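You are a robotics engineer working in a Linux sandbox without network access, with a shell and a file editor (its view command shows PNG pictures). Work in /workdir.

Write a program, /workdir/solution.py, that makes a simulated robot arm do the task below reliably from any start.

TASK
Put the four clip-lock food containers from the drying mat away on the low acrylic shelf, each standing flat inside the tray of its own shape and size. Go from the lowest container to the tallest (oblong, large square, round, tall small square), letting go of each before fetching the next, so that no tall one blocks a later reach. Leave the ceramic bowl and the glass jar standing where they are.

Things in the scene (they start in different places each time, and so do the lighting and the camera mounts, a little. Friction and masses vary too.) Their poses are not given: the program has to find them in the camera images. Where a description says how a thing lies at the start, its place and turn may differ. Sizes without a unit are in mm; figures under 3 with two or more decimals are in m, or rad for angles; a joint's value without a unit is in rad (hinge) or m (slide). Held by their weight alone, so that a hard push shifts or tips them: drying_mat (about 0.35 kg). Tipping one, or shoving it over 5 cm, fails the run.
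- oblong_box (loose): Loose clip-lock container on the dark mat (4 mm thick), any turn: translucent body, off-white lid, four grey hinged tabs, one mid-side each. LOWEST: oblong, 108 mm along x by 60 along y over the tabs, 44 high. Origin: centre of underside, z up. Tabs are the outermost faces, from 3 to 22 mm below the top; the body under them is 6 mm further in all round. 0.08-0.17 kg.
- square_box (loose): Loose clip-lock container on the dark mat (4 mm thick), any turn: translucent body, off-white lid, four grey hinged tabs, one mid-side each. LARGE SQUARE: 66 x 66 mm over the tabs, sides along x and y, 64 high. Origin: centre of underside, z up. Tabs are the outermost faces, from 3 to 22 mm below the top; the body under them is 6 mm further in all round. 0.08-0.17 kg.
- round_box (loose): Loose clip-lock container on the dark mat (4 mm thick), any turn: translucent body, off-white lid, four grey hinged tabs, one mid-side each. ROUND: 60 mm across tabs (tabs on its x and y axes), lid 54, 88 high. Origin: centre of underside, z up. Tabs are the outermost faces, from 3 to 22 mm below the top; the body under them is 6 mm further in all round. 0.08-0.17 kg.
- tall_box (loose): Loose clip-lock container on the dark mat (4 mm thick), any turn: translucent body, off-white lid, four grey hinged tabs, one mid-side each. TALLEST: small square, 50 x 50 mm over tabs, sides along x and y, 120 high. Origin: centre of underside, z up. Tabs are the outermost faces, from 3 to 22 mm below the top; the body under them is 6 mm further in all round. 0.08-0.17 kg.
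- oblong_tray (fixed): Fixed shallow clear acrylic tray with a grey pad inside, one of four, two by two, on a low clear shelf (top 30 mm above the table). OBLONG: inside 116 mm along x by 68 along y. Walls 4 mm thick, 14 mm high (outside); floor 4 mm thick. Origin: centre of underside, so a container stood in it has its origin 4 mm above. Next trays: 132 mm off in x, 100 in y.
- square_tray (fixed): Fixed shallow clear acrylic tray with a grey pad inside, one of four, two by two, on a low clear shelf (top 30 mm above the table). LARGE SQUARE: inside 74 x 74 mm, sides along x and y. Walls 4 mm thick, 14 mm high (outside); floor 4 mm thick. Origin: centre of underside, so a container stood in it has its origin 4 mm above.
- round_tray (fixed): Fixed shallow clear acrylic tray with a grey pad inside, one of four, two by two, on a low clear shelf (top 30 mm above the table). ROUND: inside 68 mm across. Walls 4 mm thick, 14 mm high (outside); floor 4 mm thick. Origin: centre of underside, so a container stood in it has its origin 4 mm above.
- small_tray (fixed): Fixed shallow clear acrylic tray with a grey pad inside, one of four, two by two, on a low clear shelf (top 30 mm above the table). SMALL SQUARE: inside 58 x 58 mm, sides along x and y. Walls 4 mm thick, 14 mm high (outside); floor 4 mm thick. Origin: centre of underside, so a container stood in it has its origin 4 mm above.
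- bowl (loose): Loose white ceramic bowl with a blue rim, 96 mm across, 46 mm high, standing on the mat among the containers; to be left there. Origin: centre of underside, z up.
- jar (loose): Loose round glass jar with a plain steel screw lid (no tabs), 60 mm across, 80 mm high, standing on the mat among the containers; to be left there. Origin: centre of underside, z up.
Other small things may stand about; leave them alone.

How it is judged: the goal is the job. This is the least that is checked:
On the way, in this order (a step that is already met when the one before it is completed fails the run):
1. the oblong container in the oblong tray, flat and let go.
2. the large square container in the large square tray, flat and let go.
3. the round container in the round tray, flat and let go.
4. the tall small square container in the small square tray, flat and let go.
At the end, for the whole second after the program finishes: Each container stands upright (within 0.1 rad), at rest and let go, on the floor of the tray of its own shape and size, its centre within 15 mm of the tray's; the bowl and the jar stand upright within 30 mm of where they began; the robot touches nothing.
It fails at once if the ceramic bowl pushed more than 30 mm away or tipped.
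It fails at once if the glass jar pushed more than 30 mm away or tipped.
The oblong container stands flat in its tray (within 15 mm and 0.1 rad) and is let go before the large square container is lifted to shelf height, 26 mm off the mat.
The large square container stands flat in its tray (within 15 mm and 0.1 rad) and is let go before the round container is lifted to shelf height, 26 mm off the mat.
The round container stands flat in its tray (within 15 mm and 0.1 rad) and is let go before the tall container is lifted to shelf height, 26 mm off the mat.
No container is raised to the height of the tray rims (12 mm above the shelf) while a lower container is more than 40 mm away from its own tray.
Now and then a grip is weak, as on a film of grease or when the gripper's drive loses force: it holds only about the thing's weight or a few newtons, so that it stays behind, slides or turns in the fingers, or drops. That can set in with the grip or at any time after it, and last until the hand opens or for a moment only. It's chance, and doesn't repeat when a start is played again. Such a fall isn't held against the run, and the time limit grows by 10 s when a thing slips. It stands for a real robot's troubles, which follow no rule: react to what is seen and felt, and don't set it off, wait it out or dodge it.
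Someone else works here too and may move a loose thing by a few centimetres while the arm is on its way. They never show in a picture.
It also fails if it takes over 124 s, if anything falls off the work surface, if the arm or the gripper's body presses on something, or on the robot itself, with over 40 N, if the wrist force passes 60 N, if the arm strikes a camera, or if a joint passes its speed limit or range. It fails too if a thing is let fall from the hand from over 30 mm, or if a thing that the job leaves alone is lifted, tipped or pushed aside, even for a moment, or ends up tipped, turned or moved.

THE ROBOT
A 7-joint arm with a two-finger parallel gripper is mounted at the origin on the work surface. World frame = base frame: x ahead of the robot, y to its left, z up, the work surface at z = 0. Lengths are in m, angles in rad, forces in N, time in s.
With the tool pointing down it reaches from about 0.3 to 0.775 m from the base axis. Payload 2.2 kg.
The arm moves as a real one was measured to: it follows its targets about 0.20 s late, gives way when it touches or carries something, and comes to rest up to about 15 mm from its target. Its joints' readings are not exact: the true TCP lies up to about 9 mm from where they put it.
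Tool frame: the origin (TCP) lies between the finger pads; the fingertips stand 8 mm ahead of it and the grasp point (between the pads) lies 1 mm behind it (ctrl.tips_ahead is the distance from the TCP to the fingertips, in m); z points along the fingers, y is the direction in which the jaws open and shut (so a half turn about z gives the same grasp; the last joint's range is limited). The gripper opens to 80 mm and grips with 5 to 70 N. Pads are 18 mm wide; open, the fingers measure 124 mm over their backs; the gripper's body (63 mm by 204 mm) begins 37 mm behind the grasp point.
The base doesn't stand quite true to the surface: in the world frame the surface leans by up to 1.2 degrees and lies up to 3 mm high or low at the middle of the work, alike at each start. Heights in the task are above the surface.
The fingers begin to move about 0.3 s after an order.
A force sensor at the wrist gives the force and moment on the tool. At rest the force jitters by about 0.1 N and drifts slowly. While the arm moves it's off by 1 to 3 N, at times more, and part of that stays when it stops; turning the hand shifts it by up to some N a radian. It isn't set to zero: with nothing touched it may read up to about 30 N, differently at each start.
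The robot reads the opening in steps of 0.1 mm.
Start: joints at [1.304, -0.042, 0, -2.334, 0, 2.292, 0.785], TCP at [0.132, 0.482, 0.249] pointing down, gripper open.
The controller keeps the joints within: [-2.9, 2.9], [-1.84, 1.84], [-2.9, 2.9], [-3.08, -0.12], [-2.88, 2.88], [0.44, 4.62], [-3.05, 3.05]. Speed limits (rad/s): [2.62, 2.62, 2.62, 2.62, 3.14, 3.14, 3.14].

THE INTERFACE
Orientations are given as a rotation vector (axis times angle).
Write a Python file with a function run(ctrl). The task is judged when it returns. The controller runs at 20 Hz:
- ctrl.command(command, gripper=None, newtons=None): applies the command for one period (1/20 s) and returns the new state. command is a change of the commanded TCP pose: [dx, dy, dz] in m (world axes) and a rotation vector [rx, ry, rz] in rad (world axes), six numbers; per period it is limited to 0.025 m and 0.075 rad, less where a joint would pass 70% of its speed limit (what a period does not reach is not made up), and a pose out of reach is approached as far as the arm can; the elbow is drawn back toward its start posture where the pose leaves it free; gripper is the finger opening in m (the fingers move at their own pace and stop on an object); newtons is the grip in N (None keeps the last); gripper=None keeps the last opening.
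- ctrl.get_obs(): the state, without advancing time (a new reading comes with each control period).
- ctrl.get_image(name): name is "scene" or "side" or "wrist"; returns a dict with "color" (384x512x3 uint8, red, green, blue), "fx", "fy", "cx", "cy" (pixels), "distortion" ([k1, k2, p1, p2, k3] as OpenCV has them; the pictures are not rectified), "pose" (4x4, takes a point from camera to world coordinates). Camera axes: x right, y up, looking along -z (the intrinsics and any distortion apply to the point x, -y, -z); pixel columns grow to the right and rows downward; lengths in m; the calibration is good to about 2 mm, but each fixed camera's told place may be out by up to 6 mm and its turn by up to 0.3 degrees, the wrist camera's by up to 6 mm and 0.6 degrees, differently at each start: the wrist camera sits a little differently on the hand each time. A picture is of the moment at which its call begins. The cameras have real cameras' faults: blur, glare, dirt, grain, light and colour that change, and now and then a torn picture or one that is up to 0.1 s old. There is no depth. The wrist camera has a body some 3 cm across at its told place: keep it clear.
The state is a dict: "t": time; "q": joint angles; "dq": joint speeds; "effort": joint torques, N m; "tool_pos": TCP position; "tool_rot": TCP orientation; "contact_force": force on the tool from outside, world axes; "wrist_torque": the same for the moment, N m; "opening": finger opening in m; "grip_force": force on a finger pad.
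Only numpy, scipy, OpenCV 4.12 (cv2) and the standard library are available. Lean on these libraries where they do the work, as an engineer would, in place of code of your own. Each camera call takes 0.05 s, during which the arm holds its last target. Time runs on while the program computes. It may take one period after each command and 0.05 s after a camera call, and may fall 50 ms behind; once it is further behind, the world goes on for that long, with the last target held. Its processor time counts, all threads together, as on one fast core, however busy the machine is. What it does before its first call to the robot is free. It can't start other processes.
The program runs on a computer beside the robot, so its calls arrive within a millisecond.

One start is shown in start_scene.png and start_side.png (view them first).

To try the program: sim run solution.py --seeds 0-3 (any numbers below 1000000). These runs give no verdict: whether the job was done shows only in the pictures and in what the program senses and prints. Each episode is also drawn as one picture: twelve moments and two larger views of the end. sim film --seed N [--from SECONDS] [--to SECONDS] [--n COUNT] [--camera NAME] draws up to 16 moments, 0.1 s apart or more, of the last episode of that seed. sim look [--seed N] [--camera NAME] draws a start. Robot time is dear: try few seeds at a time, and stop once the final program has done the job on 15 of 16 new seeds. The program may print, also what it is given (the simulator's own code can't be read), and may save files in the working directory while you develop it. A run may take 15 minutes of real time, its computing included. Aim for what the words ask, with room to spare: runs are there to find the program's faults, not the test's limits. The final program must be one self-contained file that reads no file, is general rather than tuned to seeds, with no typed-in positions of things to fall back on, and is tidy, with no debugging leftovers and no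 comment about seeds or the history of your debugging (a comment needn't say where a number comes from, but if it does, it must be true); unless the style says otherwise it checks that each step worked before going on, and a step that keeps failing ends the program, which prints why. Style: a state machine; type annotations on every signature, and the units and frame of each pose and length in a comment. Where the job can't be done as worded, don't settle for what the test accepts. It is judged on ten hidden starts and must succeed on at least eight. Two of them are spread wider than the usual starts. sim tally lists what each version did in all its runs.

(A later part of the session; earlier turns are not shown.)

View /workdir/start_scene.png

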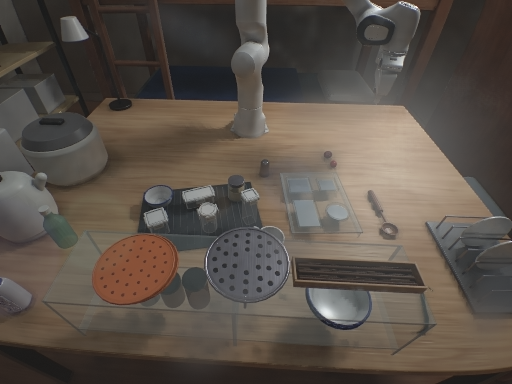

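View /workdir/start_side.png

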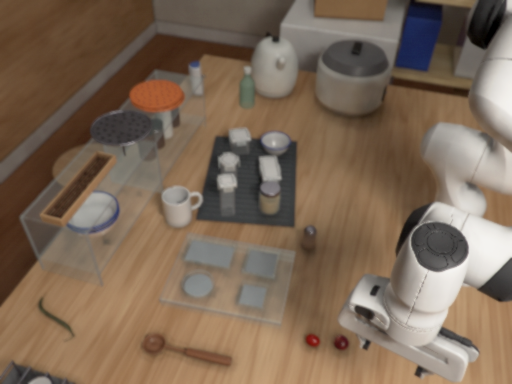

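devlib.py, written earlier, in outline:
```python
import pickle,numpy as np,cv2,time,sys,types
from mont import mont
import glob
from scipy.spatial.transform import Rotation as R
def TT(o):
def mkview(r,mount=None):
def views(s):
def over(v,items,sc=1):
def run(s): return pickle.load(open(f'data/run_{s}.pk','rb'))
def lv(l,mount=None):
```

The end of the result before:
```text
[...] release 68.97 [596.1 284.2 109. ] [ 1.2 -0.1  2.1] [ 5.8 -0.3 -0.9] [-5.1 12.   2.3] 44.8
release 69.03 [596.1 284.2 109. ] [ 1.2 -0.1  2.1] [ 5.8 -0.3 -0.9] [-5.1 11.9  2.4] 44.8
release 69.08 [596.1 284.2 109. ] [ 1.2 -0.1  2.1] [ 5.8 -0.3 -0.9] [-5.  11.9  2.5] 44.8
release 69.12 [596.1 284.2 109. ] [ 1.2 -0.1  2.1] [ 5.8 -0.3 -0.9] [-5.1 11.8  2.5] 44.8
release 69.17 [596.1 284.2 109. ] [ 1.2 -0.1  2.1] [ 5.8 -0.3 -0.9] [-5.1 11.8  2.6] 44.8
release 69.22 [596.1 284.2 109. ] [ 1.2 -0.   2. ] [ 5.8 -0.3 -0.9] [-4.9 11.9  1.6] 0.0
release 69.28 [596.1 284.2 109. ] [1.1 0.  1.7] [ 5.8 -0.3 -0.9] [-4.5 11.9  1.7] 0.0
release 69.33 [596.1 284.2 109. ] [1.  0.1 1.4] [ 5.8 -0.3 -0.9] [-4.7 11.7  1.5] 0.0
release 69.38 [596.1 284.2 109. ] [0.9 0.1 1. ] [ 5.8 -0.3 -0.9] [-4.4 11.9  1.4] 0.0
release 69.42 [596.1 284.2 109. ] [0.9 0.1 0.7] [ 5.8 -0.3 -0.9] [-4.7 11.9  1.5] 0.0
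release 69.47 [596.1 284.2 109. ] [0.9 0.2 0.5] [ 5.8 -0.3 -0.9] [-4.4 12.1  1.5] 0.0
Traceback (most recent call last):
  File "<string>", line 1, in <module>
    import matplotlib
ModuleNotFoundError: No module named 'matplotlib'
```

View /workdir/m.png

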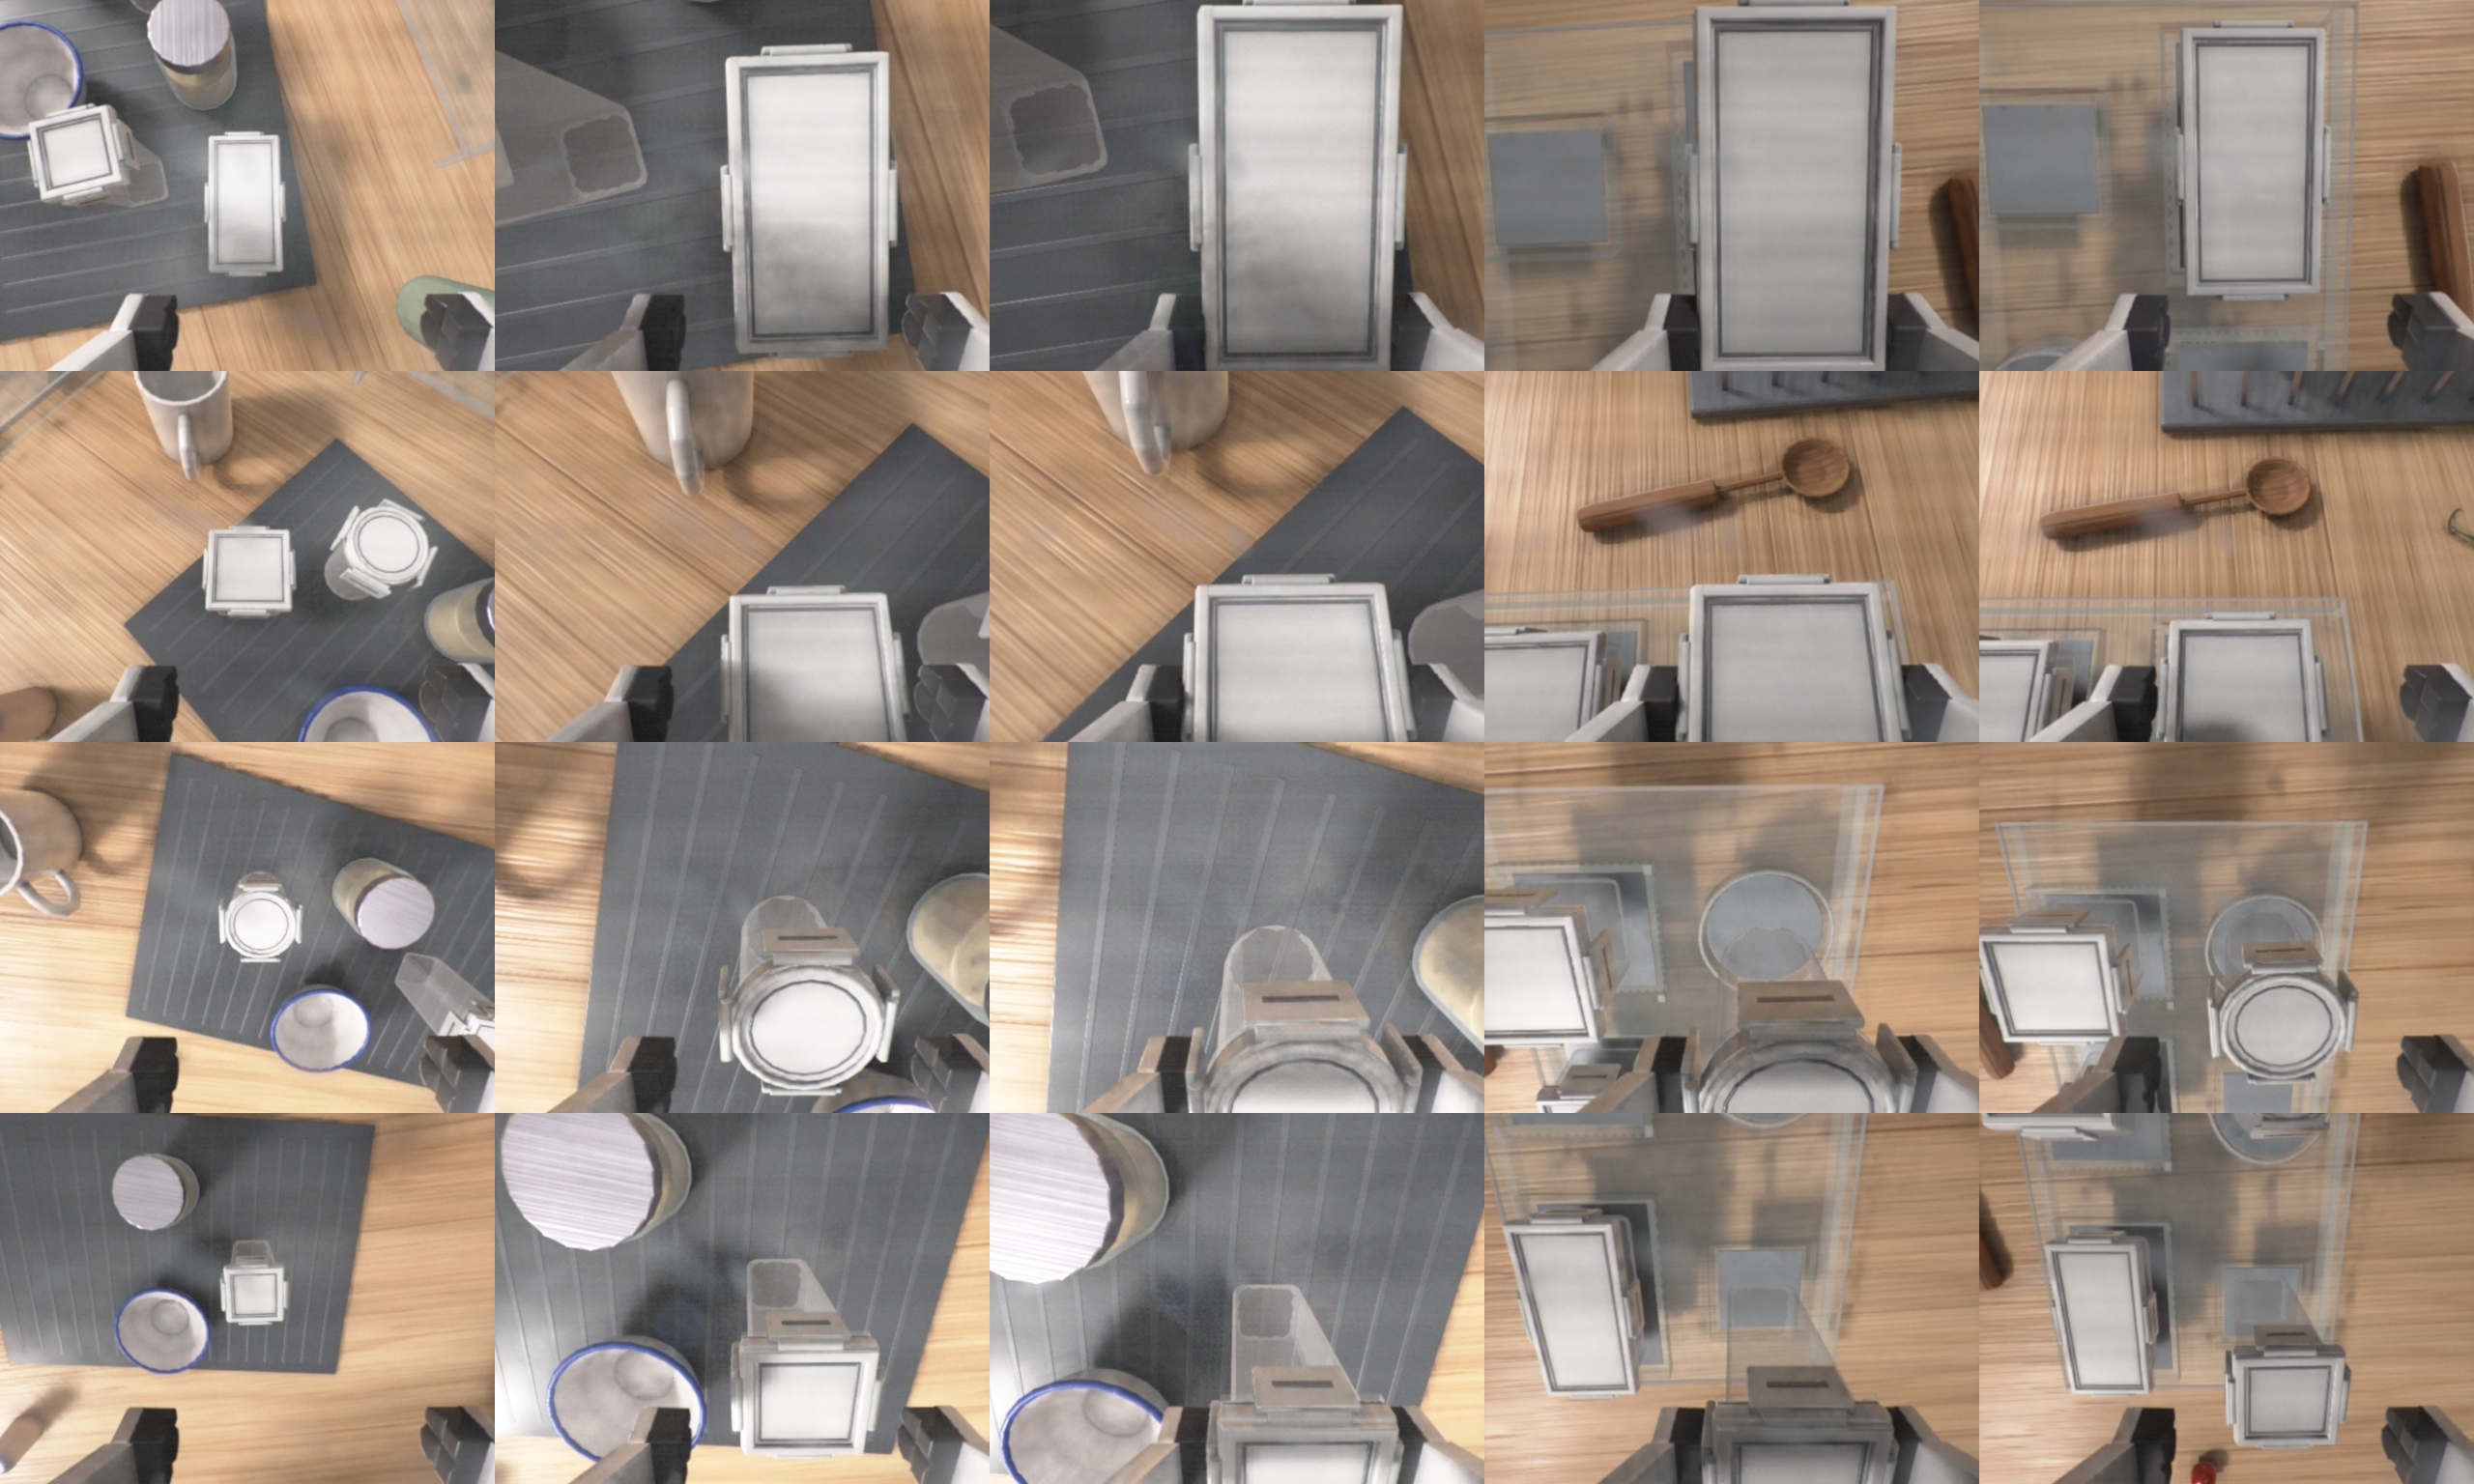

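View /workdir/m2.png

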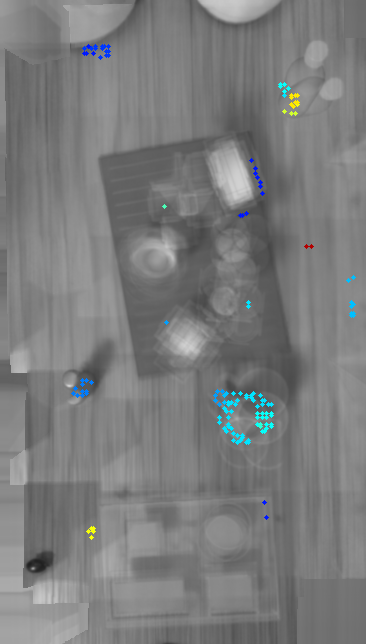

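```bash
cd /workdir; cat > dev8.py <<'E'
from devlib import *
from scipy.optimize import least_squares
L=run(6)
st=L['steps'];t=np.array([s[3]['t'] for s in st]);q=np.array([s[3]['q'] for s in st]);dq=np.array([s[3]['dq'] for s in st])
def cmd(h,tr):
    T=S.hand_pose(h);T[:3,3]+=tr[:3];T[:3,:3]=cv2.Rodrigues(tr[3:])[0]@T[:3,:3];return T
C=[cmd(s[1],s[2]) for s in st]
A=[];b=[];J_=[]
for i in range(10,len(st)):
    if t[i]-t[i-8]>.41: continue
    v=S.pose_error(C[i],C[i-7])/.35
    if np.abs(v[:3]).max()>.07 or np.abs(v[3:]).max()>.15: continue
    P=S.link_poses(q[i]);ax=P[:7,:3,2];J=np.c_[np.cross(ax,P[7,:3,3]-P[:7,:3,3]),ax].T
    s=np.zeros(7)
    for k in range(max(0,i-80),i): s=np.clip(s+(q[k+1]-q[k])/.001,-1,1)
    W=np.r_[1,1,1,.2,.2,.2]
    A.append(np.c_[J*s,J*dq[i],J]*W[:,None]);b.append(S.pose_error(C[i-2],TT(st[i][3]))*W)
A=np.vstack(A);b=np.concatenate(b);x=np.linalg.lstsq(np.vstack([A,np.eye(21)*.05]),np.r_[b,np.zeros(21)],rcond=None)[0]
print(x.reshape(3,7),np.std(b),np.std(b-A@x))
# groove profile and pads close up
ls=[l for l in L['looks'] if l[0] in('inspect','approach','take','set_down','release')]
out=[]
th={n:p for n,p in L['scene0'][0]}
for k,sh in enumerate(S.CONTAINERS):
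  for j in (0,1):
    v=lv(ls[5*k+j]);a=S.find_thing([v],sh,S.area_round(th[sh.name],.08),th[sh.name][2,3])
    e=S.top_edges(sh)[0];offs=np.arange(-12,37)*.00025
    im,m=v.sample('light',S.apply(a.pose,e.points[:,None]+offs[:,None]*e.normals[:,None]))
    print(sh.name,j,a.pose[:3,3],(100*np.median((im-im[:,:1])[m.all(1)],0)).round().astype(int))
    if j==1:
        u,w=np.meshgrid(np.arange(-280,281)*.0002,np.arange(-220,221)*.0002)
        c=cv2.remap(v.colour,v.project(S.apply(a.pose,np.stack([u,w,0*u],-1))),None,cv2.INTER_CUBIC);c[20::25,5::25]=(255,0,0);out.append(c)
        # front tab face
        hd=S.nearest_turn(S.yaw_of(v.tool),S.yaw_of(a.pose)); y=S.nearest_turn(S.yaw_of(a.pose),hd,np.pi/2)
        P=S.make_pose(a.pose[:3,3],y);c=cv2.remap(v.colour,v.project(S.apply(P,np.stack([0*u+sh.half[0],u/2,-w/2-.012],-1))),None,cv2.INTER_CUBIC);c[::50,30::50]=(255,0,0);c[100,::2]=(0,255,0);out.append(c)
mont(out,'m.png',4)
sp,sl=L['scene0'][1:3];sf=S.Shelf(sp,dict(zip(S.CONTAINERS,sl)));print(sp)
for l in [l for l in L['looks'] if l[0]=='survey'][1:3]+[ls[3],ls[13],ls[18]]:
    v=lv(l,ls[0][5])
    for o in (.002,.003,.004):
        S.PAD_OUTSET=o;f=S.fit_model([v],sf.edges(),sp,(.02,.02,.02,.005,.005,.02),(.007,.004,.003,.002));print(l[0],o,f.pose[:3,3],round(f.quality,2),round(f.sight,2))
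E
python3 dev8.py
```

View /workdir/m.png

```text
[[ 0.      0.0023 -0.0026  0.0018  0.0069  0.0054  0.0097]
 [ 0.0576  0.1326  0.0809  0.1794  0.1815  0.2667  0.1262]
 [-0.0021 -0.0009 -0.0054  0.0048  0.0078 -0.0028 -0.023 ]] 0.004459967103481145 0.0026251983822332932
oblong 0 [ 0.6098 -0.3406  0.0392] [  0   0  -1  -2  -3  -4  -6  -9 -11 -15 -17 -19 -20 -18 -15 -13 -12 -11 -11  -9  -8  -6  -5  -3  -2  -1   0   0   0  -1  -1  -2  -3  -5  -6  -8 -12 -16 -22 -27 -32 -35
 -36 -37 -38 -38 -38 -39 -43]
oblong 1 [ 0.6118 -0.3363  0.045 ] [  0  -1  -1  -2  -4 -10 -18 -18 -17 -25 -32 -36 -37 -34 -26 -16 -10  -6  -3  -1   1   2   3   4   4   4   4   4   2   1  -1  -4 -11 -10 -15 -28 -28 -30 -34 -34 -37 -55
 -59 -60 -60 -63 -68 -75 -75]
large square 0 [ 0.5339 -0.0524  0.0602] [  0  -1  -1  -2  -3  -5  -7 -10 -14 -19 -22 -25 -26 -25 -22 -17 -14 -12 -10  -8  -6  -3  -2   0   2   2   3   3   2   1  -1  -4  -6  -7  -8  -8  -7  -7  -8 -10 -11 -14
 -17 -21 -25 -28 -32 -36 -40]
large square 1 [ 0.5335 -0.0516  0.0636] [  0  -1  -1  -1  -2  -3  -4  -6 -10 -17 -25 -31 -34 -32 -24 -16 -11  -9  -9 -10  -9  -5   0   4   6   7   7   8   8   8   7   5   3  -3  -7  -9  -9 -10  -9 -15 -16 -17
 -21 -23 -26 -27 -27 -29 -39]
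round 0 [ 0.6004 -0.1191  0.0888] [  0   0   0  -1  -1  -2  -4  -6  -9 -12 -15 -17 -17 -16 -14 -10  -8  -5  -4  -3  -3  -3  -4  -4  -5  -5  -5  -5  -6  -6  -7  -6  -5  -4  -5  -5  -6  -8 -10 -11 -14 -19
 -19 -22 -24 -26 -25 -22 -21]
round 1 [ 0.5996 -0.1162  0.0904] [  0   0   0  -1  -1  -2  -3  -5 -11 -19 -31 -41 -41 -34 -23 -14  -8  -6  -4  -4  -4  -6  -8 -11 -17 -22 -26 -25 -24 -23 -25 -25 -26 -25 -21 -17 -16 -19 -19 -21 -20 -29
 -36 -47 -46 -47 -47 -45 -42]
tall square 0 [ 0.5359 -0.2914  0.1165] [  0  -1  -1  -2  -4  -6  -8 -12 -15 -19 -22 -24 -25 -24 -22 -19 -15 -12 -10  -7  -5  -2  -1   0   1   2   1   2   2   1   1  -1  -2  -3  -5  -6  -7  -7  -8  -9 -11 -13
 -16 -19 -22 -26 -28 -32 -39]
tall square 1 [ 0.5357 -0.2888  0.1202] [  0   0  -1  -1  -1  -2  -2  -4  -9 -17 -27 -36 -41 -37 -30 -22 -12  -9  -8  -9  -9  -6  -4  -1   0  -1  -2  -6  -3  -1  -1  -1  -3  -5  -8  -8  -7  -6  -7  -9 -11 -11
 -15 -20 -28 -35 -38 -40 -42]
[[ 0.9981  0.0608  0.0025  0.5335]
 [-0.0608  0.9982 -0.0012  0.3399]
 [-0.0026  0.0011  1.      0.0456]
 [ 0.      0.      0.      1.    ]]
survey 0.002 [0.5322 0.3416 0.0498] 0.67 1.0
survey 0.003 [0.5329 0.3425 0.0483] 0.66 1.0
survey 0.004 [0.5324 0.3407 0.0425] 0.52 1.0
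survey 0.002 [0.5337 0.3351 0.0483] 0.71 0.7
survey 0.003 [0.5338 0.3363 0.0454] 0.61 0.7
survey 0.004 [0.5344 0.3395 0.0408] 0.53 0.7
set_down 0.002 [0.531  0.3392 0.046 ] 0.38 0.5
set_down 0.003 [0.5314 0.337  0.0412] 0.39 0.49
set_down 0.004 [0.5342 0.3396 0.0533] 0.45 0.46
set_down 0.002 [0.5377 0.3403 0.0504] 0.41 0.67
set_down 0.003 [0.5349 0.3393 0.0429] 0.46 0.68
set_down 0.004 [0.534  0.3401 0.0423] 0.44 0.68
set_down 0.002 [0.5354 0.339  0.0495] 0.52 0.57
set_down 0.003 [0.533  0.3385 0.043 ] 0.57 0.61
set_down 0.004 [0.5314 0.3371 0.037 ] 0.45 0.64
```

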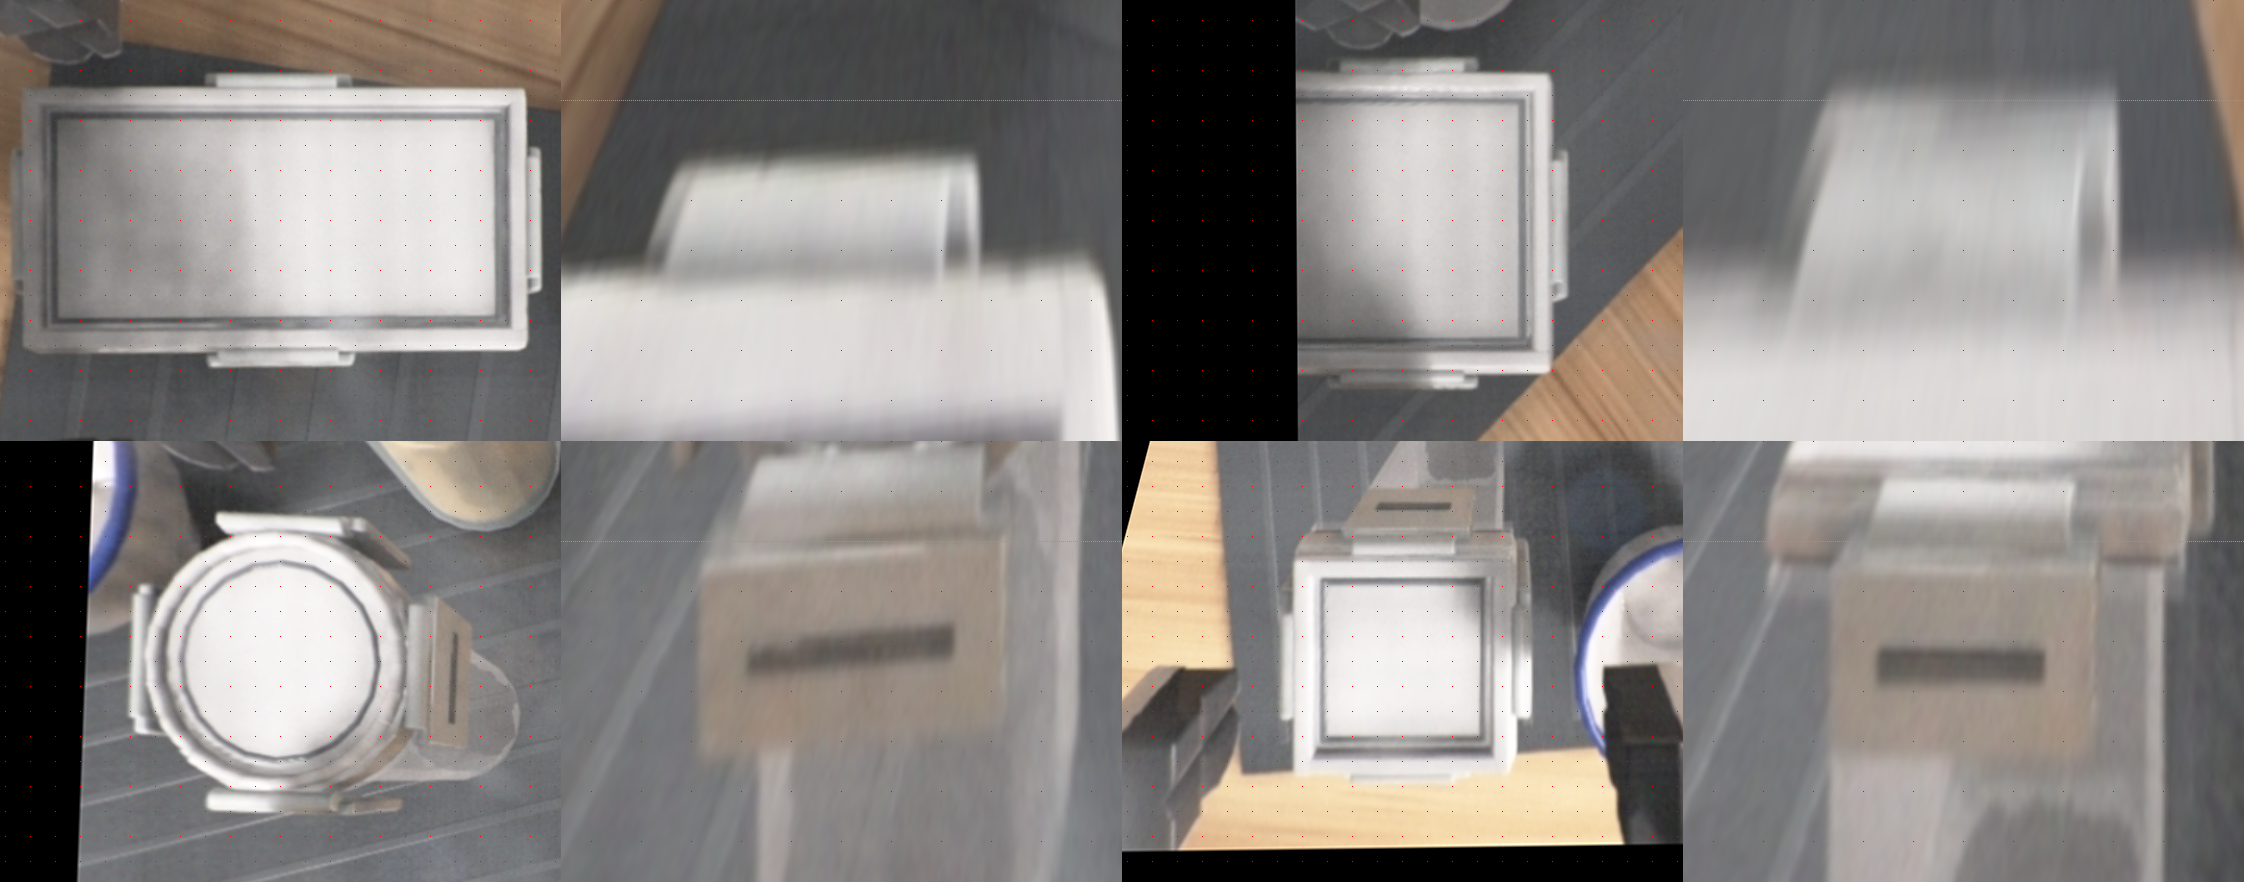

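```bash
cd /workdir; cat > dev9.py <<'E'
from devlib import *
L=run(6)
ls=[l for l in L['looks'] if l[0] in('inspect','approach','take','set_down','release')]
sp,sl=L['scene0'][1:3];sf=S.Shelf(sp,dict(zip(S.CONTAINERS,sl)));out=[]
for l in [l for l in L['looks'] if l[0]=='survey'][1:2]+[ls[3],ls[13],ls[18]]:
    v=lv(l,ls[0][5]);p=sp.copy();p[2,3]=.037
    f=S.fit_model([v],sf.edges(),p,(.02,.02,.00001,.00005,.00005,.02),(.007,.004,.003,.002));print(f.pose[:3,3],v.centre)
    u,w=np.meshgrid(np.arange(-450,451)*.0003,np.arange(-350,351)*.0003)
    c=cv2.remap(v.colour,v.project(S.apply(f.pose,np.stack([u,w,0*u],-1))),None,cv2.INTER_CUBIC);c=np.clip((c-60.)*2,0,255).astype('u1')
    for k in sf.edges():
        for p in k.points: cv2.circle(c,(int(round(p[0]/.0003+450)),int(round(p[1]/.0003+350))),1,(255,0,0),-1)
    out.append(c)
mont(out,'m.png',2)
E
python3 dev9.py
```

View /workdir/m.png

```text
[0.5339 0.3406 0.037 ] [0.4982 0.299  0.4513]
[0.532 0.341 0.037] [0.4564 0.3827 0.1958]
[0.5337 0.3402 0.037 ] [0.6692 0.2974 0.2169]
[0.5324 0.3362 0.037 ] [0.5405 0.3074 0.2463]
```

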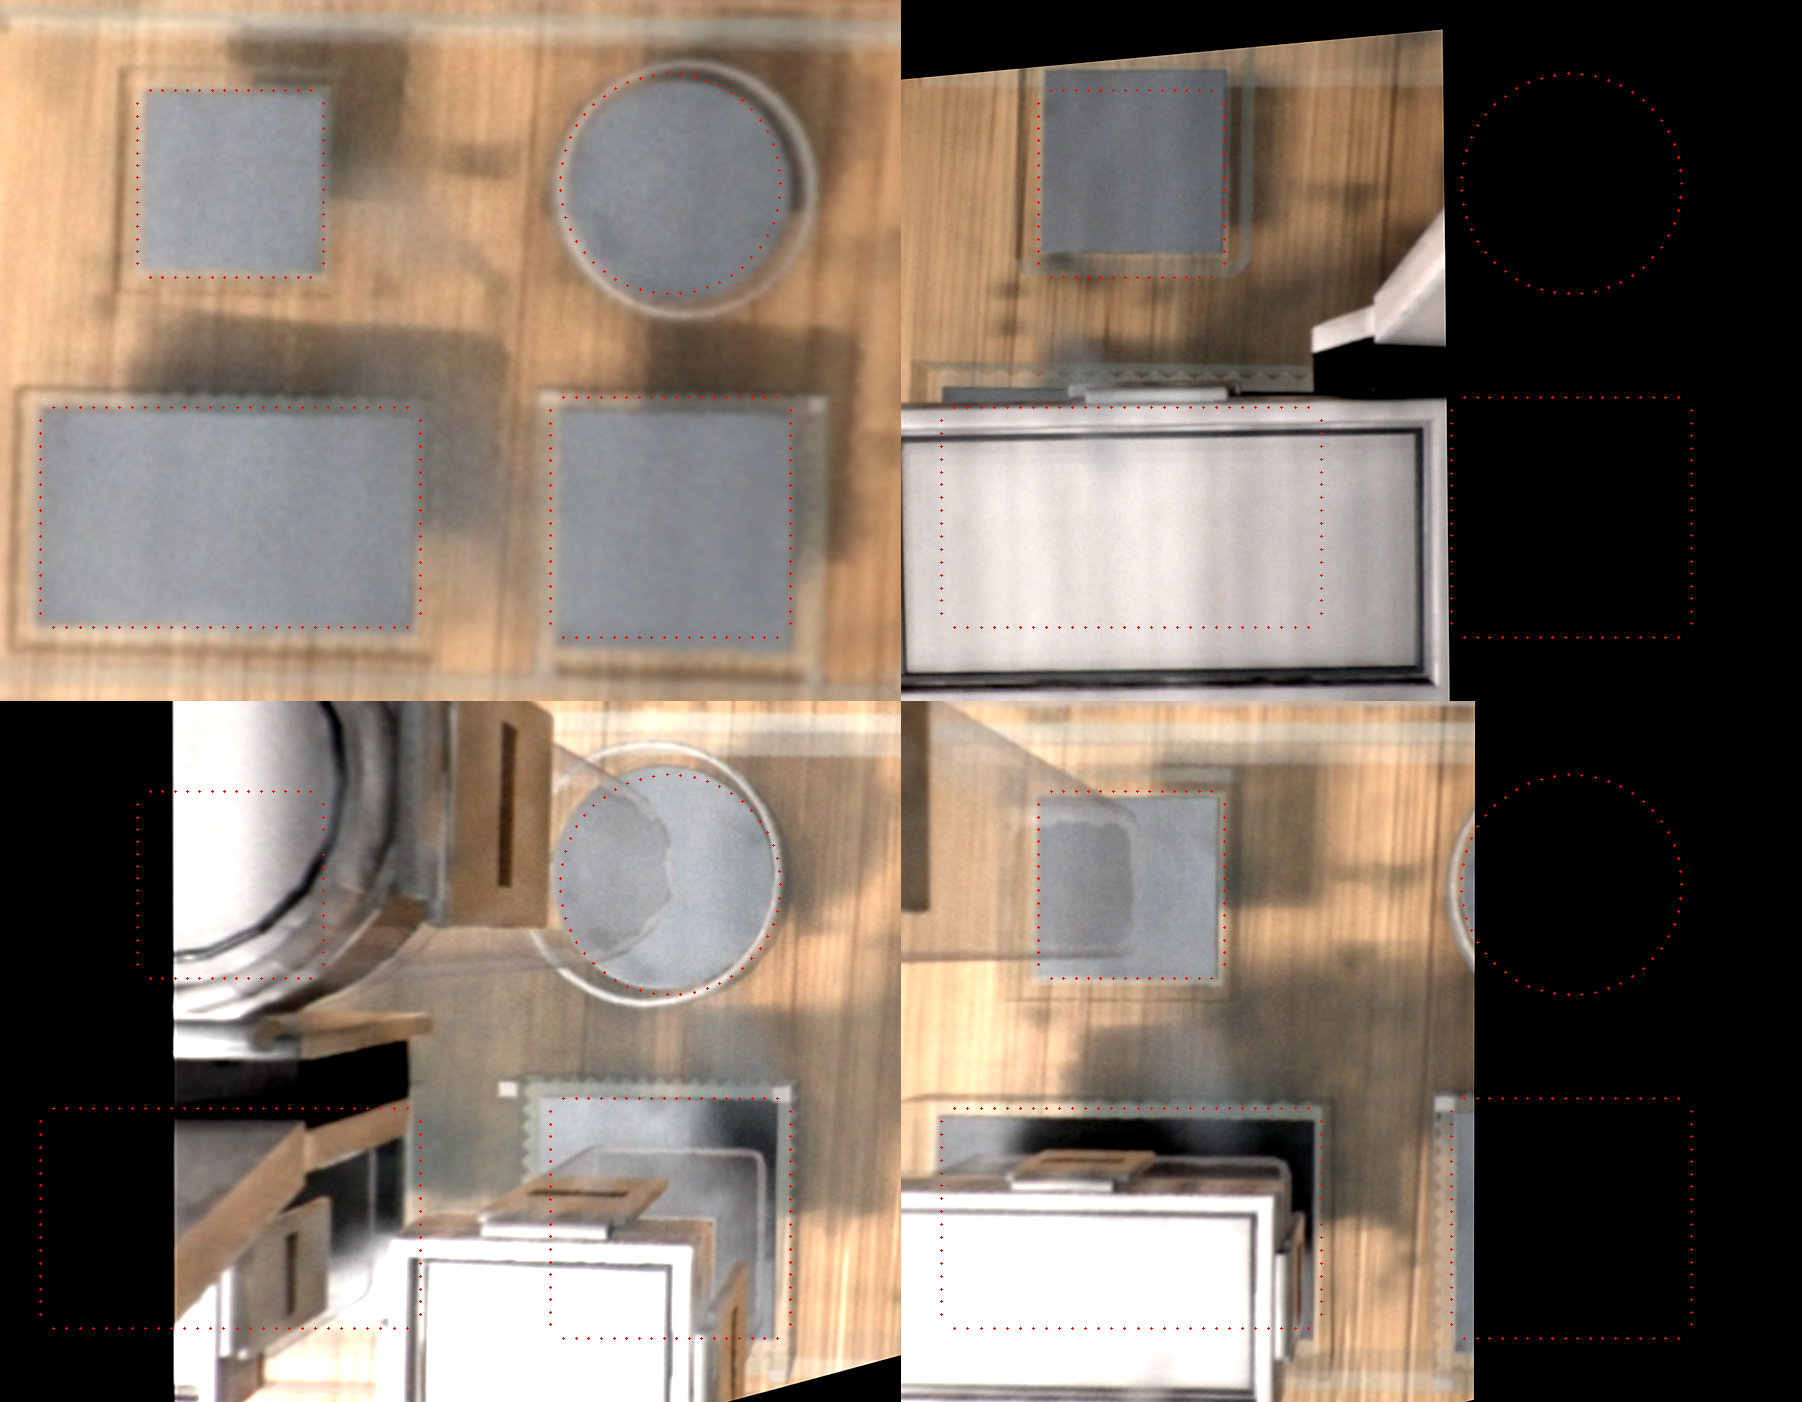

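```bash
cd /workdir; cat > dev10.py <<'E'
from devlib import *
from scipy.optimize import least_squares
L=run(6)
st=L['steps'];t=np.array([s[3]['t'] for s in st]);q=np.array([s[3]['q'] for s in st]);dq=np.array([s[3]['dq'] for s in st])
def cmd(h,tr):
    T=S.hand_pose(h);T[:3,3]+=tr[:3];T[:3,:3]=cv2.Rodrigues(tr[3:])[0]@T[:3,:3];return T
C=[cmd(s[1],s[2]) for s in st]
for i in range(len(st)):
    if (30.6<t[i]<35.1 or 76<t[i]<79.2) and i%2==0:
        P=S.link_poses(q[i]);ax=P[:7,:3,2];J=np.c_[np.cross(ax,P[7,:3,3]-P[:7,:3,3]),ax].T
        print(round(t[i],2),(1000*np.linalg.pinv(J)@S.pose_error(C[i],TT(st[i][3]))).round(1),(dq[i]*1000).round(),(1000*S.pose_error(TT(st[i][3]),S.hand_pose(st[i][1])))[:3].round(1))
# pads: individual fits
res=pickle.load(open('data/res.pk','rb'))
for s in [1,2,4,6,9,10]:
    V=views(s);M=S.calibrate_mount(V);[v.set_mount(M) for v in V];sf=S.find_shelf(V);print(s,sf.pose[2,3])
    for sh in S.CONTAINERS:
        line=''
        for o in (.002,.003):
            E=[S.level_edges(*S.outline(np.add(sh.half,o),sh.is_round,.003,.003),'pad','fall',.05)]
            F=[S.fit_model([v],E,sf.tray(sh),(.02,.02,.03,.001,.001,.1),(.007,.004,.003,.002)) for v in V[:2]]
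            line+=f' o{o} '+' '.join(f'{(f.pose[2,3]*1000).round()} q{f.quality:.2f}' for f in F if f.sight>.9)
        if min(f.sight for f in F)>.9:
            A=0;b=0
            for f,v in zip(F,V):
                d=f.pose[:3,3]-v.centre;d/=np.linalg.norm(d);Pm=np.eye(3)-np.outer(d,d);A=A+Pm;b=b+Pm@v.centre
            p=np.linalg.solve(A,b);line+=f' tri {(p[2]*1000).round()} off {(1000*S.apply(np.linalg.inv(sf.tray(sh)),p)[:2]).round(1)} yaw {S.yaw_of(F[0].pose)-S.yaw_of(sf.pose):.3f}'
        print('  ',sh.name,line)
E
python3 dev10.py
```

```text
30.68 [ -7.3 -13.4   3.4  -4.5  -6.4   1.  -26.5] [ 45.  -1. -54.   8.  -3.   2. -12.] [-3.5  2.2 -6.9]
30.78 [ -8.8 -14.1   4.8  -5.3  -3.3   1.1 -27.1] [ 51.  -1. -59.   8.  -0.   1. -16.] [-3.2  1.9 -7.3]
30.92 [-11.1 -15.1   7.1  -6.7   1.5   1.3 -28. ] [ 43.  -4. -48.   6.   4.   0.  -8.] [-2.6  1.5 -7.8]
31.18 [-13.6 -20.    8.7 -14.9   1.9   7.7 -34.1] [ 26.   1. -29.   5.  11.   0.  -7.] [-1.7  2.  -7. ]
31.28 [-15.  -28.4   9.1 -38.   -4.9  30.8 -46.5] [ 24.  -1. -23.  -0.   2.  43. -69.] [ 0.8  3.5 -2.2]
31.38 [-17.7 -34.1  10.7 -42.3  -0.4  25.7 -45.6] [  40.    1.  -51.   -1.   -0.   75. -121.] [ 2.4  4.  -2.1]
31.48 [-19.4 -40.8  11.3 -50.7   2.5  24.2 -43.2] [  36.   -2.  -46.   -3.   33.   42. -110.] [ 3.6  4.4 -2.2]
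31.58 [-19.7 -47.1  10.9 -59.9   3.4  25.7 -40.1] [  31.  -25.  -46.  -19.   42.   34. -100.] [ 4.3  4.4 -2.1]
31.68 [-19.  -50.7  10.3 -65.4   4.   26.1 -36.2] [ 27. -45. -48. -53.  44.  36. -80.] [ 4.4  3.9 -1.7]
31.78 [-17.8 -51.5   9.5 -66.6   4.3  25.6 -32.5] [ 32. -59. -49. -74.  46.  30. -60.] [ 3.8  2.9 -1.2]
31.88 [-16.6 -50.    8.9 -64.5   4.5  24.6 -29.6] [ 36. -64. -54. -79.  43.  25. -43.] [ 2.8  1.8 -0.6]
31.98 [-15.6 -47.    8.3 -60.4   4.6  23.3 -27.9] [ 41. -58. -53. -74.  45.  18. -26.] [1.7 0.8 0. ]
32.08 [-14.9 -43.4   8.  -55.3   4.8  21.8 -27.2] [ 40. -45. -55. -60.  40.  17. -14.] [0.5 0.1 0.5]
32.17 [-14.1 -35.4   7.3 -50.    4.4  24.5 -27.4] [ 43. -31. -51. -41.  36.  14. -11.] [-0.4 -0.4  3.3]
32.28 [-13.6 -28.7   6.9 -45.    4.2  25.9 -28.1] [ 44.  -6. -45. -31.  36.  29. -12.] [-1.  -0.8  5.4]
32.38 [-13.3 -22.6   6.7 -39.4   4.1  25.9 -28.9] [ 42.   0. -55. -40.  35.  41. -15.] [-1.5 -1.1  6.6]
32.48 [-12.8 -15.5   6.8 -32.2   4.2  25.5 -29.7] [ 38.  -0. -51. -40.  32.  40. -17.] [-2.  -1.7  7.5]
32.58 [-12.2  -7.2   6.8 -23.9   4.2  25.1 -30.4] [ 40.  -2. -49. -31.  30.  38. -18.] [-2.5 -2.3  8.4]
32.67 [-11.5   2.1   6.8 -15.    4.2  24.9 -31. ] [ 39.   6. -44. -20.  31.  39. -20.] [-2.9 -2.8  9.5]
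32.78 [-10.9  10.2   6.7  -7.4   4.1  24.7 -31.4] [ 32.  37. -39.   2.  28.  43. -22.] [-3.  -3.  10.1]
32.88 [-10.4  16.2   6.6  -0.3   3.7  23.  -31.6] [ 33.  64. -36.  -3.  27.  58. -22.] [-3.1 -2.9  9.6]
32.98 [ -9.9  20.1   6.5   7.2   3.3  19.5 -31.3] [ 32.  77. -36.  -1.  24.  67. -24.] [-3.4 -3.   7.9]
33.08 [ -9.5  22.4   6.5  15.    2.8  14.8 -30.9] [ 25.  75. -29.  -0.  23.  68. -24.] [-3.9 -3.1  5.7]
33.17 [ -9.1  24.1   6.4  22.9   2.3   9.5 -30.2] [ 23.  71. -30.  -2.  18.  63. -23.] [-4.3 -3.3  3.7]
33.28 [ -8.5  22.8   6.2  24.1   1.8   5.9 -29. ] [ 18.  30. -25.  40.  20.  -2. -18.] [-3.6 -2.9  2.7]
33.38 [ -7.7  24.7   5.7  26.7   0.9   3.3 -28.1] [ 24.  17. -19.  34.  19.   3. -14.] [-2.7 -2.2  2.6]
33.48 [ -7.4  26.7   5.2  28.6   0.3   1.2 -27.6] [ 23.  22. -24.  42.  15.  -2. -10.] [-1.9 -1.5  2.6]
33.58 [ -8.   24.3   5.4  24.5   0.5   1.1 -28. ] [ 24.  21. -22.  38.  17.  -2.  -6.] [-1.  -0.6  2.6]
33.67 [ -8.5  22.3   5.4  21.3   0.7   0.9 -28.3] [ 21.  14. -20.  28.  17.  -1. -10.] [-0.3  0.1  2.6]
33.78 [ -8.7  21.3   5.4  19.6   0.7   0.8 -28.4] [ 17.   7. -22.  11.  15.  -1. -10.] [0.  0.5 2.6]
33.88 [ -9.1  19.7   5.8  18.9   1.1   0.8 -28.9] [ 21.  28. -22.   7.   9.   2.  -5.] [0.  0.4 1.8]
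33.98 [ -9.4  16.4   6.3  18.1   1.4   0.6 -29.1] [ 19.  33. -21.  10.  10.  -3.  -7.] [-0.4  0.1 -0. ]
34.08 [ -9.6  13.7   6.5  17.1   1.6   0.5 -29.1] [ 16.  23. -17.  11.  13.  -2. -12.] [-0.6 -0.  -1.3]
34.17 [ -9.6  12.4   6.5  16.2   1.6   0.5 -29. ] [ 11.  11. -17.  10.  12.   2.  -8.] [-0.5 -0.  -1.9]
34.28 [ -9.8   9.2   6.7  15.1   1.7  -1.9 -28.8] [ 14.  -2. -15.   5.  11.  -2.  -6.] [-0.3  0.1 -3.4]
34.38 [-11.1 -11.4   7.9  10.6   2.7 -18.6 -27.1] [ 11.   3. -11.  14.  13.  -1.  -8.] [ -0.1   0.3 -14.1]
34.48 [-13.  -41.7   9.3   1.7   3.9 -43.5 -24.8] [ 4. -5. -0. 62. 15.  1. -1.] [  1.2   1.4 -29.1]
34.58 [-14.2 -61.4   9.9  -7.9   4.4 -60.3 -23.1] [   3.  -91.    0.   70.   19. -120.    4.] [  3.7   3.3 -37.5]
34.67 [-13.3 -52.4   8.8 -12.1   4.1 -50.  -23. ] [  -2. -188.    0.   45.   23. -203.   -1.] [  5.6   4.6 -30.6]
34.78 [-11.7 -31.9   7.  -12.2   3.4 -32.8 -23.8] [   0. -185.   -5.   -3.   20. -146.   -2.] [  6.9   5.5 -18. ]
34.88 [-10.8 -17.3   6.1 -11.4   3.1 -22.2 -24.6] [ 11. -98. -15.   3.  16. -72.  -3.] [ 7.5  5.9 -9.3]
34.98 [-10.8 -12.2   5.8 -11.2   3.2 -18.4 -25.3] [ 16. -10. -14.   2.  10. -13.  -2.] [ 7.7  6.1 -6.3]
76.03 [-19.8   0.    6.1   6.6  15.   15.2 -37.3] [-29.  -2.  32.   2.  -1.  33.   1.] [-1.1  4.8 -1.4]
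76.12 [-22.4  -0.1   6.4   8.1  15.6  13.4 -42.7] [-48.   3.  42.   3.  -3.  37.  -0.] [-0.4  4.5 -1.2]
76.22 [-23.5  -0.    7.1   8.7  15.2  11.6 -47. ] [-57.  -2.  42.  -2.  -1.  38.   3.] [-0.1  3.5 -0.9]
76.32 [-23.5  -0.    7.9   9.4  14.    9.5 -50.7] [-60.   0.  38.  -0.   0.  28.  -3.] [-0.1  2.1 -0.7]
76.42 [-23.   -0.    8.7  10.   12.1   7.5 -54. ] [-56.   0.  39.   1.  -2.  19.   1.] [-0.2  1.  -0.6]
76.53 [-22.4  -0.1   9.1  10.6   9.9   5.7 -56.7] [-42.   1.  36.  -4.  -3.  12. -13.] [-0.3  0.3 -0.6]
76.62 [-21.5  -0.1   8.8  11.2   7.5   4.4 -57.4] [-35.  -0.  34.  -0.   1.   2. -25.] [-0.3  0.1 -0.6]
76.72 [-20.5  -0.2   7.9  11.8   5.2   3.3 -56.5] [-26.   1.  29.  -2.  -1.   1. -32.] [-0.2  0.2 -0.6]
76.82 [-19.4   1.3   6.7  12.2   2.9   4.  -54.7] [-23.  -1.  25.   1.  -3.   1. -28.] [-0.1  0.4  0.2]
76.92 [-18.5   5.8   5.5  12.5   0.8   8.  -52.7] [-18.  -0.  21.   1.   1.   2. -21.] [0.1 0.7 2.6]
77.03 [-17.5  13.    4.4  12.6  -1.1  14.6 -50.7] [-17.   2.  20.  -2.   2.   4. -16.] [0.2 0.8 6.4]
77.12 [-16.6  22.8   3.4  12.6  -2.9  23.5 -49. ] [-17.   2.  16.  -1.   2.  13.  -8.] [ 0.4  0.9 11.1]
77.22 [-16.   33.3   2.9  12.5  -4.1  32.4 -47.7] [-11.  37.  14.  -2. -16.  49.  -2.] [ 0.6  0.7 15.2]
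77.32 [-15.8  40.5   2.9  12.8  -4.3  37.9 -46.5] [ -9.  90.  10.   1. -21.  91.  -2.] [ 0.6  0.4 16.7]
77.42 [-15.8  42.1   3.1  13.6  -4.   38.2 -45.1] [ -9. 129.  11.  -2. -20. 122.   0.] [ 0.5  0.1 14.7]
77.53 [-15.8  37.9   3.4  14.7  -3.6  33.4 -43.5] [ -8. 144.  10.   2. -14. 127.   1.] [ 0.1 -0.1 10. ]
77.62 [-15.9  29.1   3.4  15.9  -3.2  24.9 -41.8] [ -8. 124.  10.  -2. -13. 112.  -0.] [-0.5 -0.   3.7]
77.72 [-15.8  19.    3.3  16.7  -2.9  15.8 -40. ] [-5. 83.  7. -4. -8. 69. -1.] [-0.9  0.1 -2.1]
77.82 [-15.6  11.7   3.1  17.2  -2.6   9.5 -38.4] [-9. 33. 10.  0. -6. 28. -4.] [-1.2  0.3 -5.2]
77.92 [-15.3   8.    2.7  17.7  -2.5   6.  -36.7] [-8. -3.  9. -1. -2. 11.  3.] [-1.2  0.3 -5.8]
78.03 [-14.8   5.3   2.1  18.2  -2.6   2.6 -35. ] [-8. -0.  6. -0. -3.  5.  2.] [-1.   0.3 -5.7]
78.12 [-14.1   2.5   1.6  18.2  -2.9  -0.3 -33.2] [-12.   2.   8.   7.  -1.   0.   1.] [-0.8  0.2 -5.6]
78.22 [-13.5  -0.2   1.   17.2  -3.2  -3.1 -31.4] [-8.  3.  5. 17. -1.  0. -1.] [-0.2 -0.1 -5.1]
78.32 [-12.7  -2.9   0.4  15.3  -3.5  -5.9 -29.4] [-5.  2.  9. 21. -3. -1.  0.] [ 0.5 -0.5 -4.4]
78.42 [-12.   -5.6  -0.2  12.8  -3.8  -8.7 -27.4] [-7. -0.  7. 18.  0.  1.  2.] [ 1.3 -0.9 -3.7]
78.53 [-11.2  -8.1  -0.8  10.5  -4.  -11.4 -25.4] [-3. -4.  7.  8. -2. -0. -2.] [ 1.8 -1.2 -3.1]
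78.62 [-10.5  -9.8  -1.4   8.9  -4.3 -14.2 -23.2] [ -3. -13.   6.  -1.  -2.  -2.  -3.] [ 2.1 -1.4 -2.5]
78.72 [ -9.8 -10.9  -2.    7.5  -4.4 -17.  -21.1] [ -4. -14.   7.   1.  -3.  -1.   4.] [ 2.3 -1.5 -1.7]
78.82 [ -9.1 -11.7  -2.6   6.1  -4.6 -19.7 -18.9] [ -4. -12.   6.  -1.  -5.   1.  -2.] [ 2.6 -1.6 -1. ]
78.92 [ -8.3 -12.3  -3.2   4.7  -4.8 -22.5 -16.6] [-4. -8.  4. -2. -5.  3. -3.] [ 2.8 -1.7 -0.3]
79.03 [ -7.6 -13.1  -3.8   3.3  -5.  -25.3 -14.3] [-3. -8.  4. -2. -3. -1. -1.] [ 2.9 -1.8  0.1]
79.12 [ -6.9 -14.1  -4.4   1.8  -5.1 -28.1 -12. ] [-4. -2.  5.  0. -5.  3.  7.] [ 3.  -1.8  0.2]
1 0.03695212994898946
   oblong  o0.002 38.0 q0.98 o0.003 30.0 q0.89
   large square  o0.002 40.0 q0.99 42.0 q1.00 o0.003 29.0 q1.00 30.0 q1.00 tri 32.0 off [-0.4 -0. ] yaw -0.007
   round  o0.002 58.0 q0.63 o0.003 46.0 q0.65
   tall square  o0.002 51.0 q1.00 52.0 q1.00 o0.003 37.0 q1.00 38.0 q1.00 tri 33.0 off [-0.1  1.7] yaw -0.004
2 0.03677012371619332
   oblong  o0.002 45.0 q0.99 44.0 q1.00 o0.003 36.0 q0.99 35.0 q0.99 tri 32.0 off [-0.8  1.3] yaw -0.001
   large square  o0.002 37.0 q0.98 42.0 q0.99 o0.003 26.0 q0.99 31.0 q0.99 tri 33.0 off [ 1.3 -0.7] yaw -0.005
   round  o0.002 50.0 q0.91 62.0 q0.78 o0.003 39.0 q0.88 51.0 q0.77 tri 33.0 off [1.2 0.7] yaw -0.000
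   tall square  o0.002 47.0 q1.00 49.0 q1.00 o0.003 33.0 q1.00 35.0 q1.00 tri 31.0 off [-0.8 -1. ] yaw -0.003
4 0.03844423579021438
   oblong  o0.002 45.0 q0.99 47.0 q0.89 o0.003 36.0 q0.98 40.0 q0.89 tri 35.0 off [-0.6  0.4] yaw 0.005
   large square  o0.002 36.0 q1.00 40.0 q1.00 o0.003 24.0 q1.00 29.0 q1.00 tri 32.0 off [ 0.3 -1.1] yaw 0.005
   round  o0.002 52.0 q0.75 63.0 q0.64 o0.003 41.0 q0.71 52.0 q0.64 tri 31.0 off [ 1.8 -0.5] yaw -0.000
   tall square  o0.002 52.0 q0.97 56.0 q1.00 o0.003 38.0 q0.97 42.0 q1.00 tri 34.0 off [1.8 1. ] yaw 0.008
6 0.040358838015288445
   oblong  o0.002  o0.003 
   large square  o0.002 64.0 q0.96 o0.003 54.0 q0.95
   round  o0.002 44.0 q1.00 61.0 q0.61 o0.003 32.0 q1.00 50.0 q0.62 tri 33.0 off [1.6 0.5] yaw 0.000
   tall square  o0.002 56.0 q0.89 62.0 q0.69 o0.003 43.0 q0.88 51.0 q0.75 tri 31.0 off [-1.   0.3] yaw -0.004
9 0.04123960881702065
   oblong  o0.002 50.0 q1.00 47.0 q0.97 o0.003 40.0 q0.89 36.0 q0.91 tri 35.0 off [2.4 2.7] yaw 0.008
   large square  o0.002 42.0 q0.99 42.0 q0.95 o0.003 31.0 q0.99 31.0 q0.94 tri 33.0 off [-0.6  2.1] yaw 0.005
   round  o0.002 52.0 q0.78 64.0 q0.76 o0.003 55.0 q0.65 53.0 q0.72 tri 32.0 off [1.8 0.8] yaw -0.000
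   tall square  o0.002 50.0 q1.00 49.0 q1.00 o0.003 36.0 q1.00 35.0 q1.00 tri 32.0 off [-0.6 -0. ] yaw 0.004
10 0.03881510744888127
   oblong  o0.002 47.0 q0.95 48.0 q0.90 o0.003 38.0 q0.93 39.0 q0.87 tri 33.0 off [-0.6  0.9] yaw -0.003
   large square  o0.002 44.0 q0.75 o0.003 40.0 q0.77
   round  o0.002 46.0 q1.00 56.0 q0.84 o0.003 34.0 q1.00 44.0 q0.86 tri 35.0 off [-0.3  2.1] yaw 0.000
   tall square  o0.002  o0.003
```

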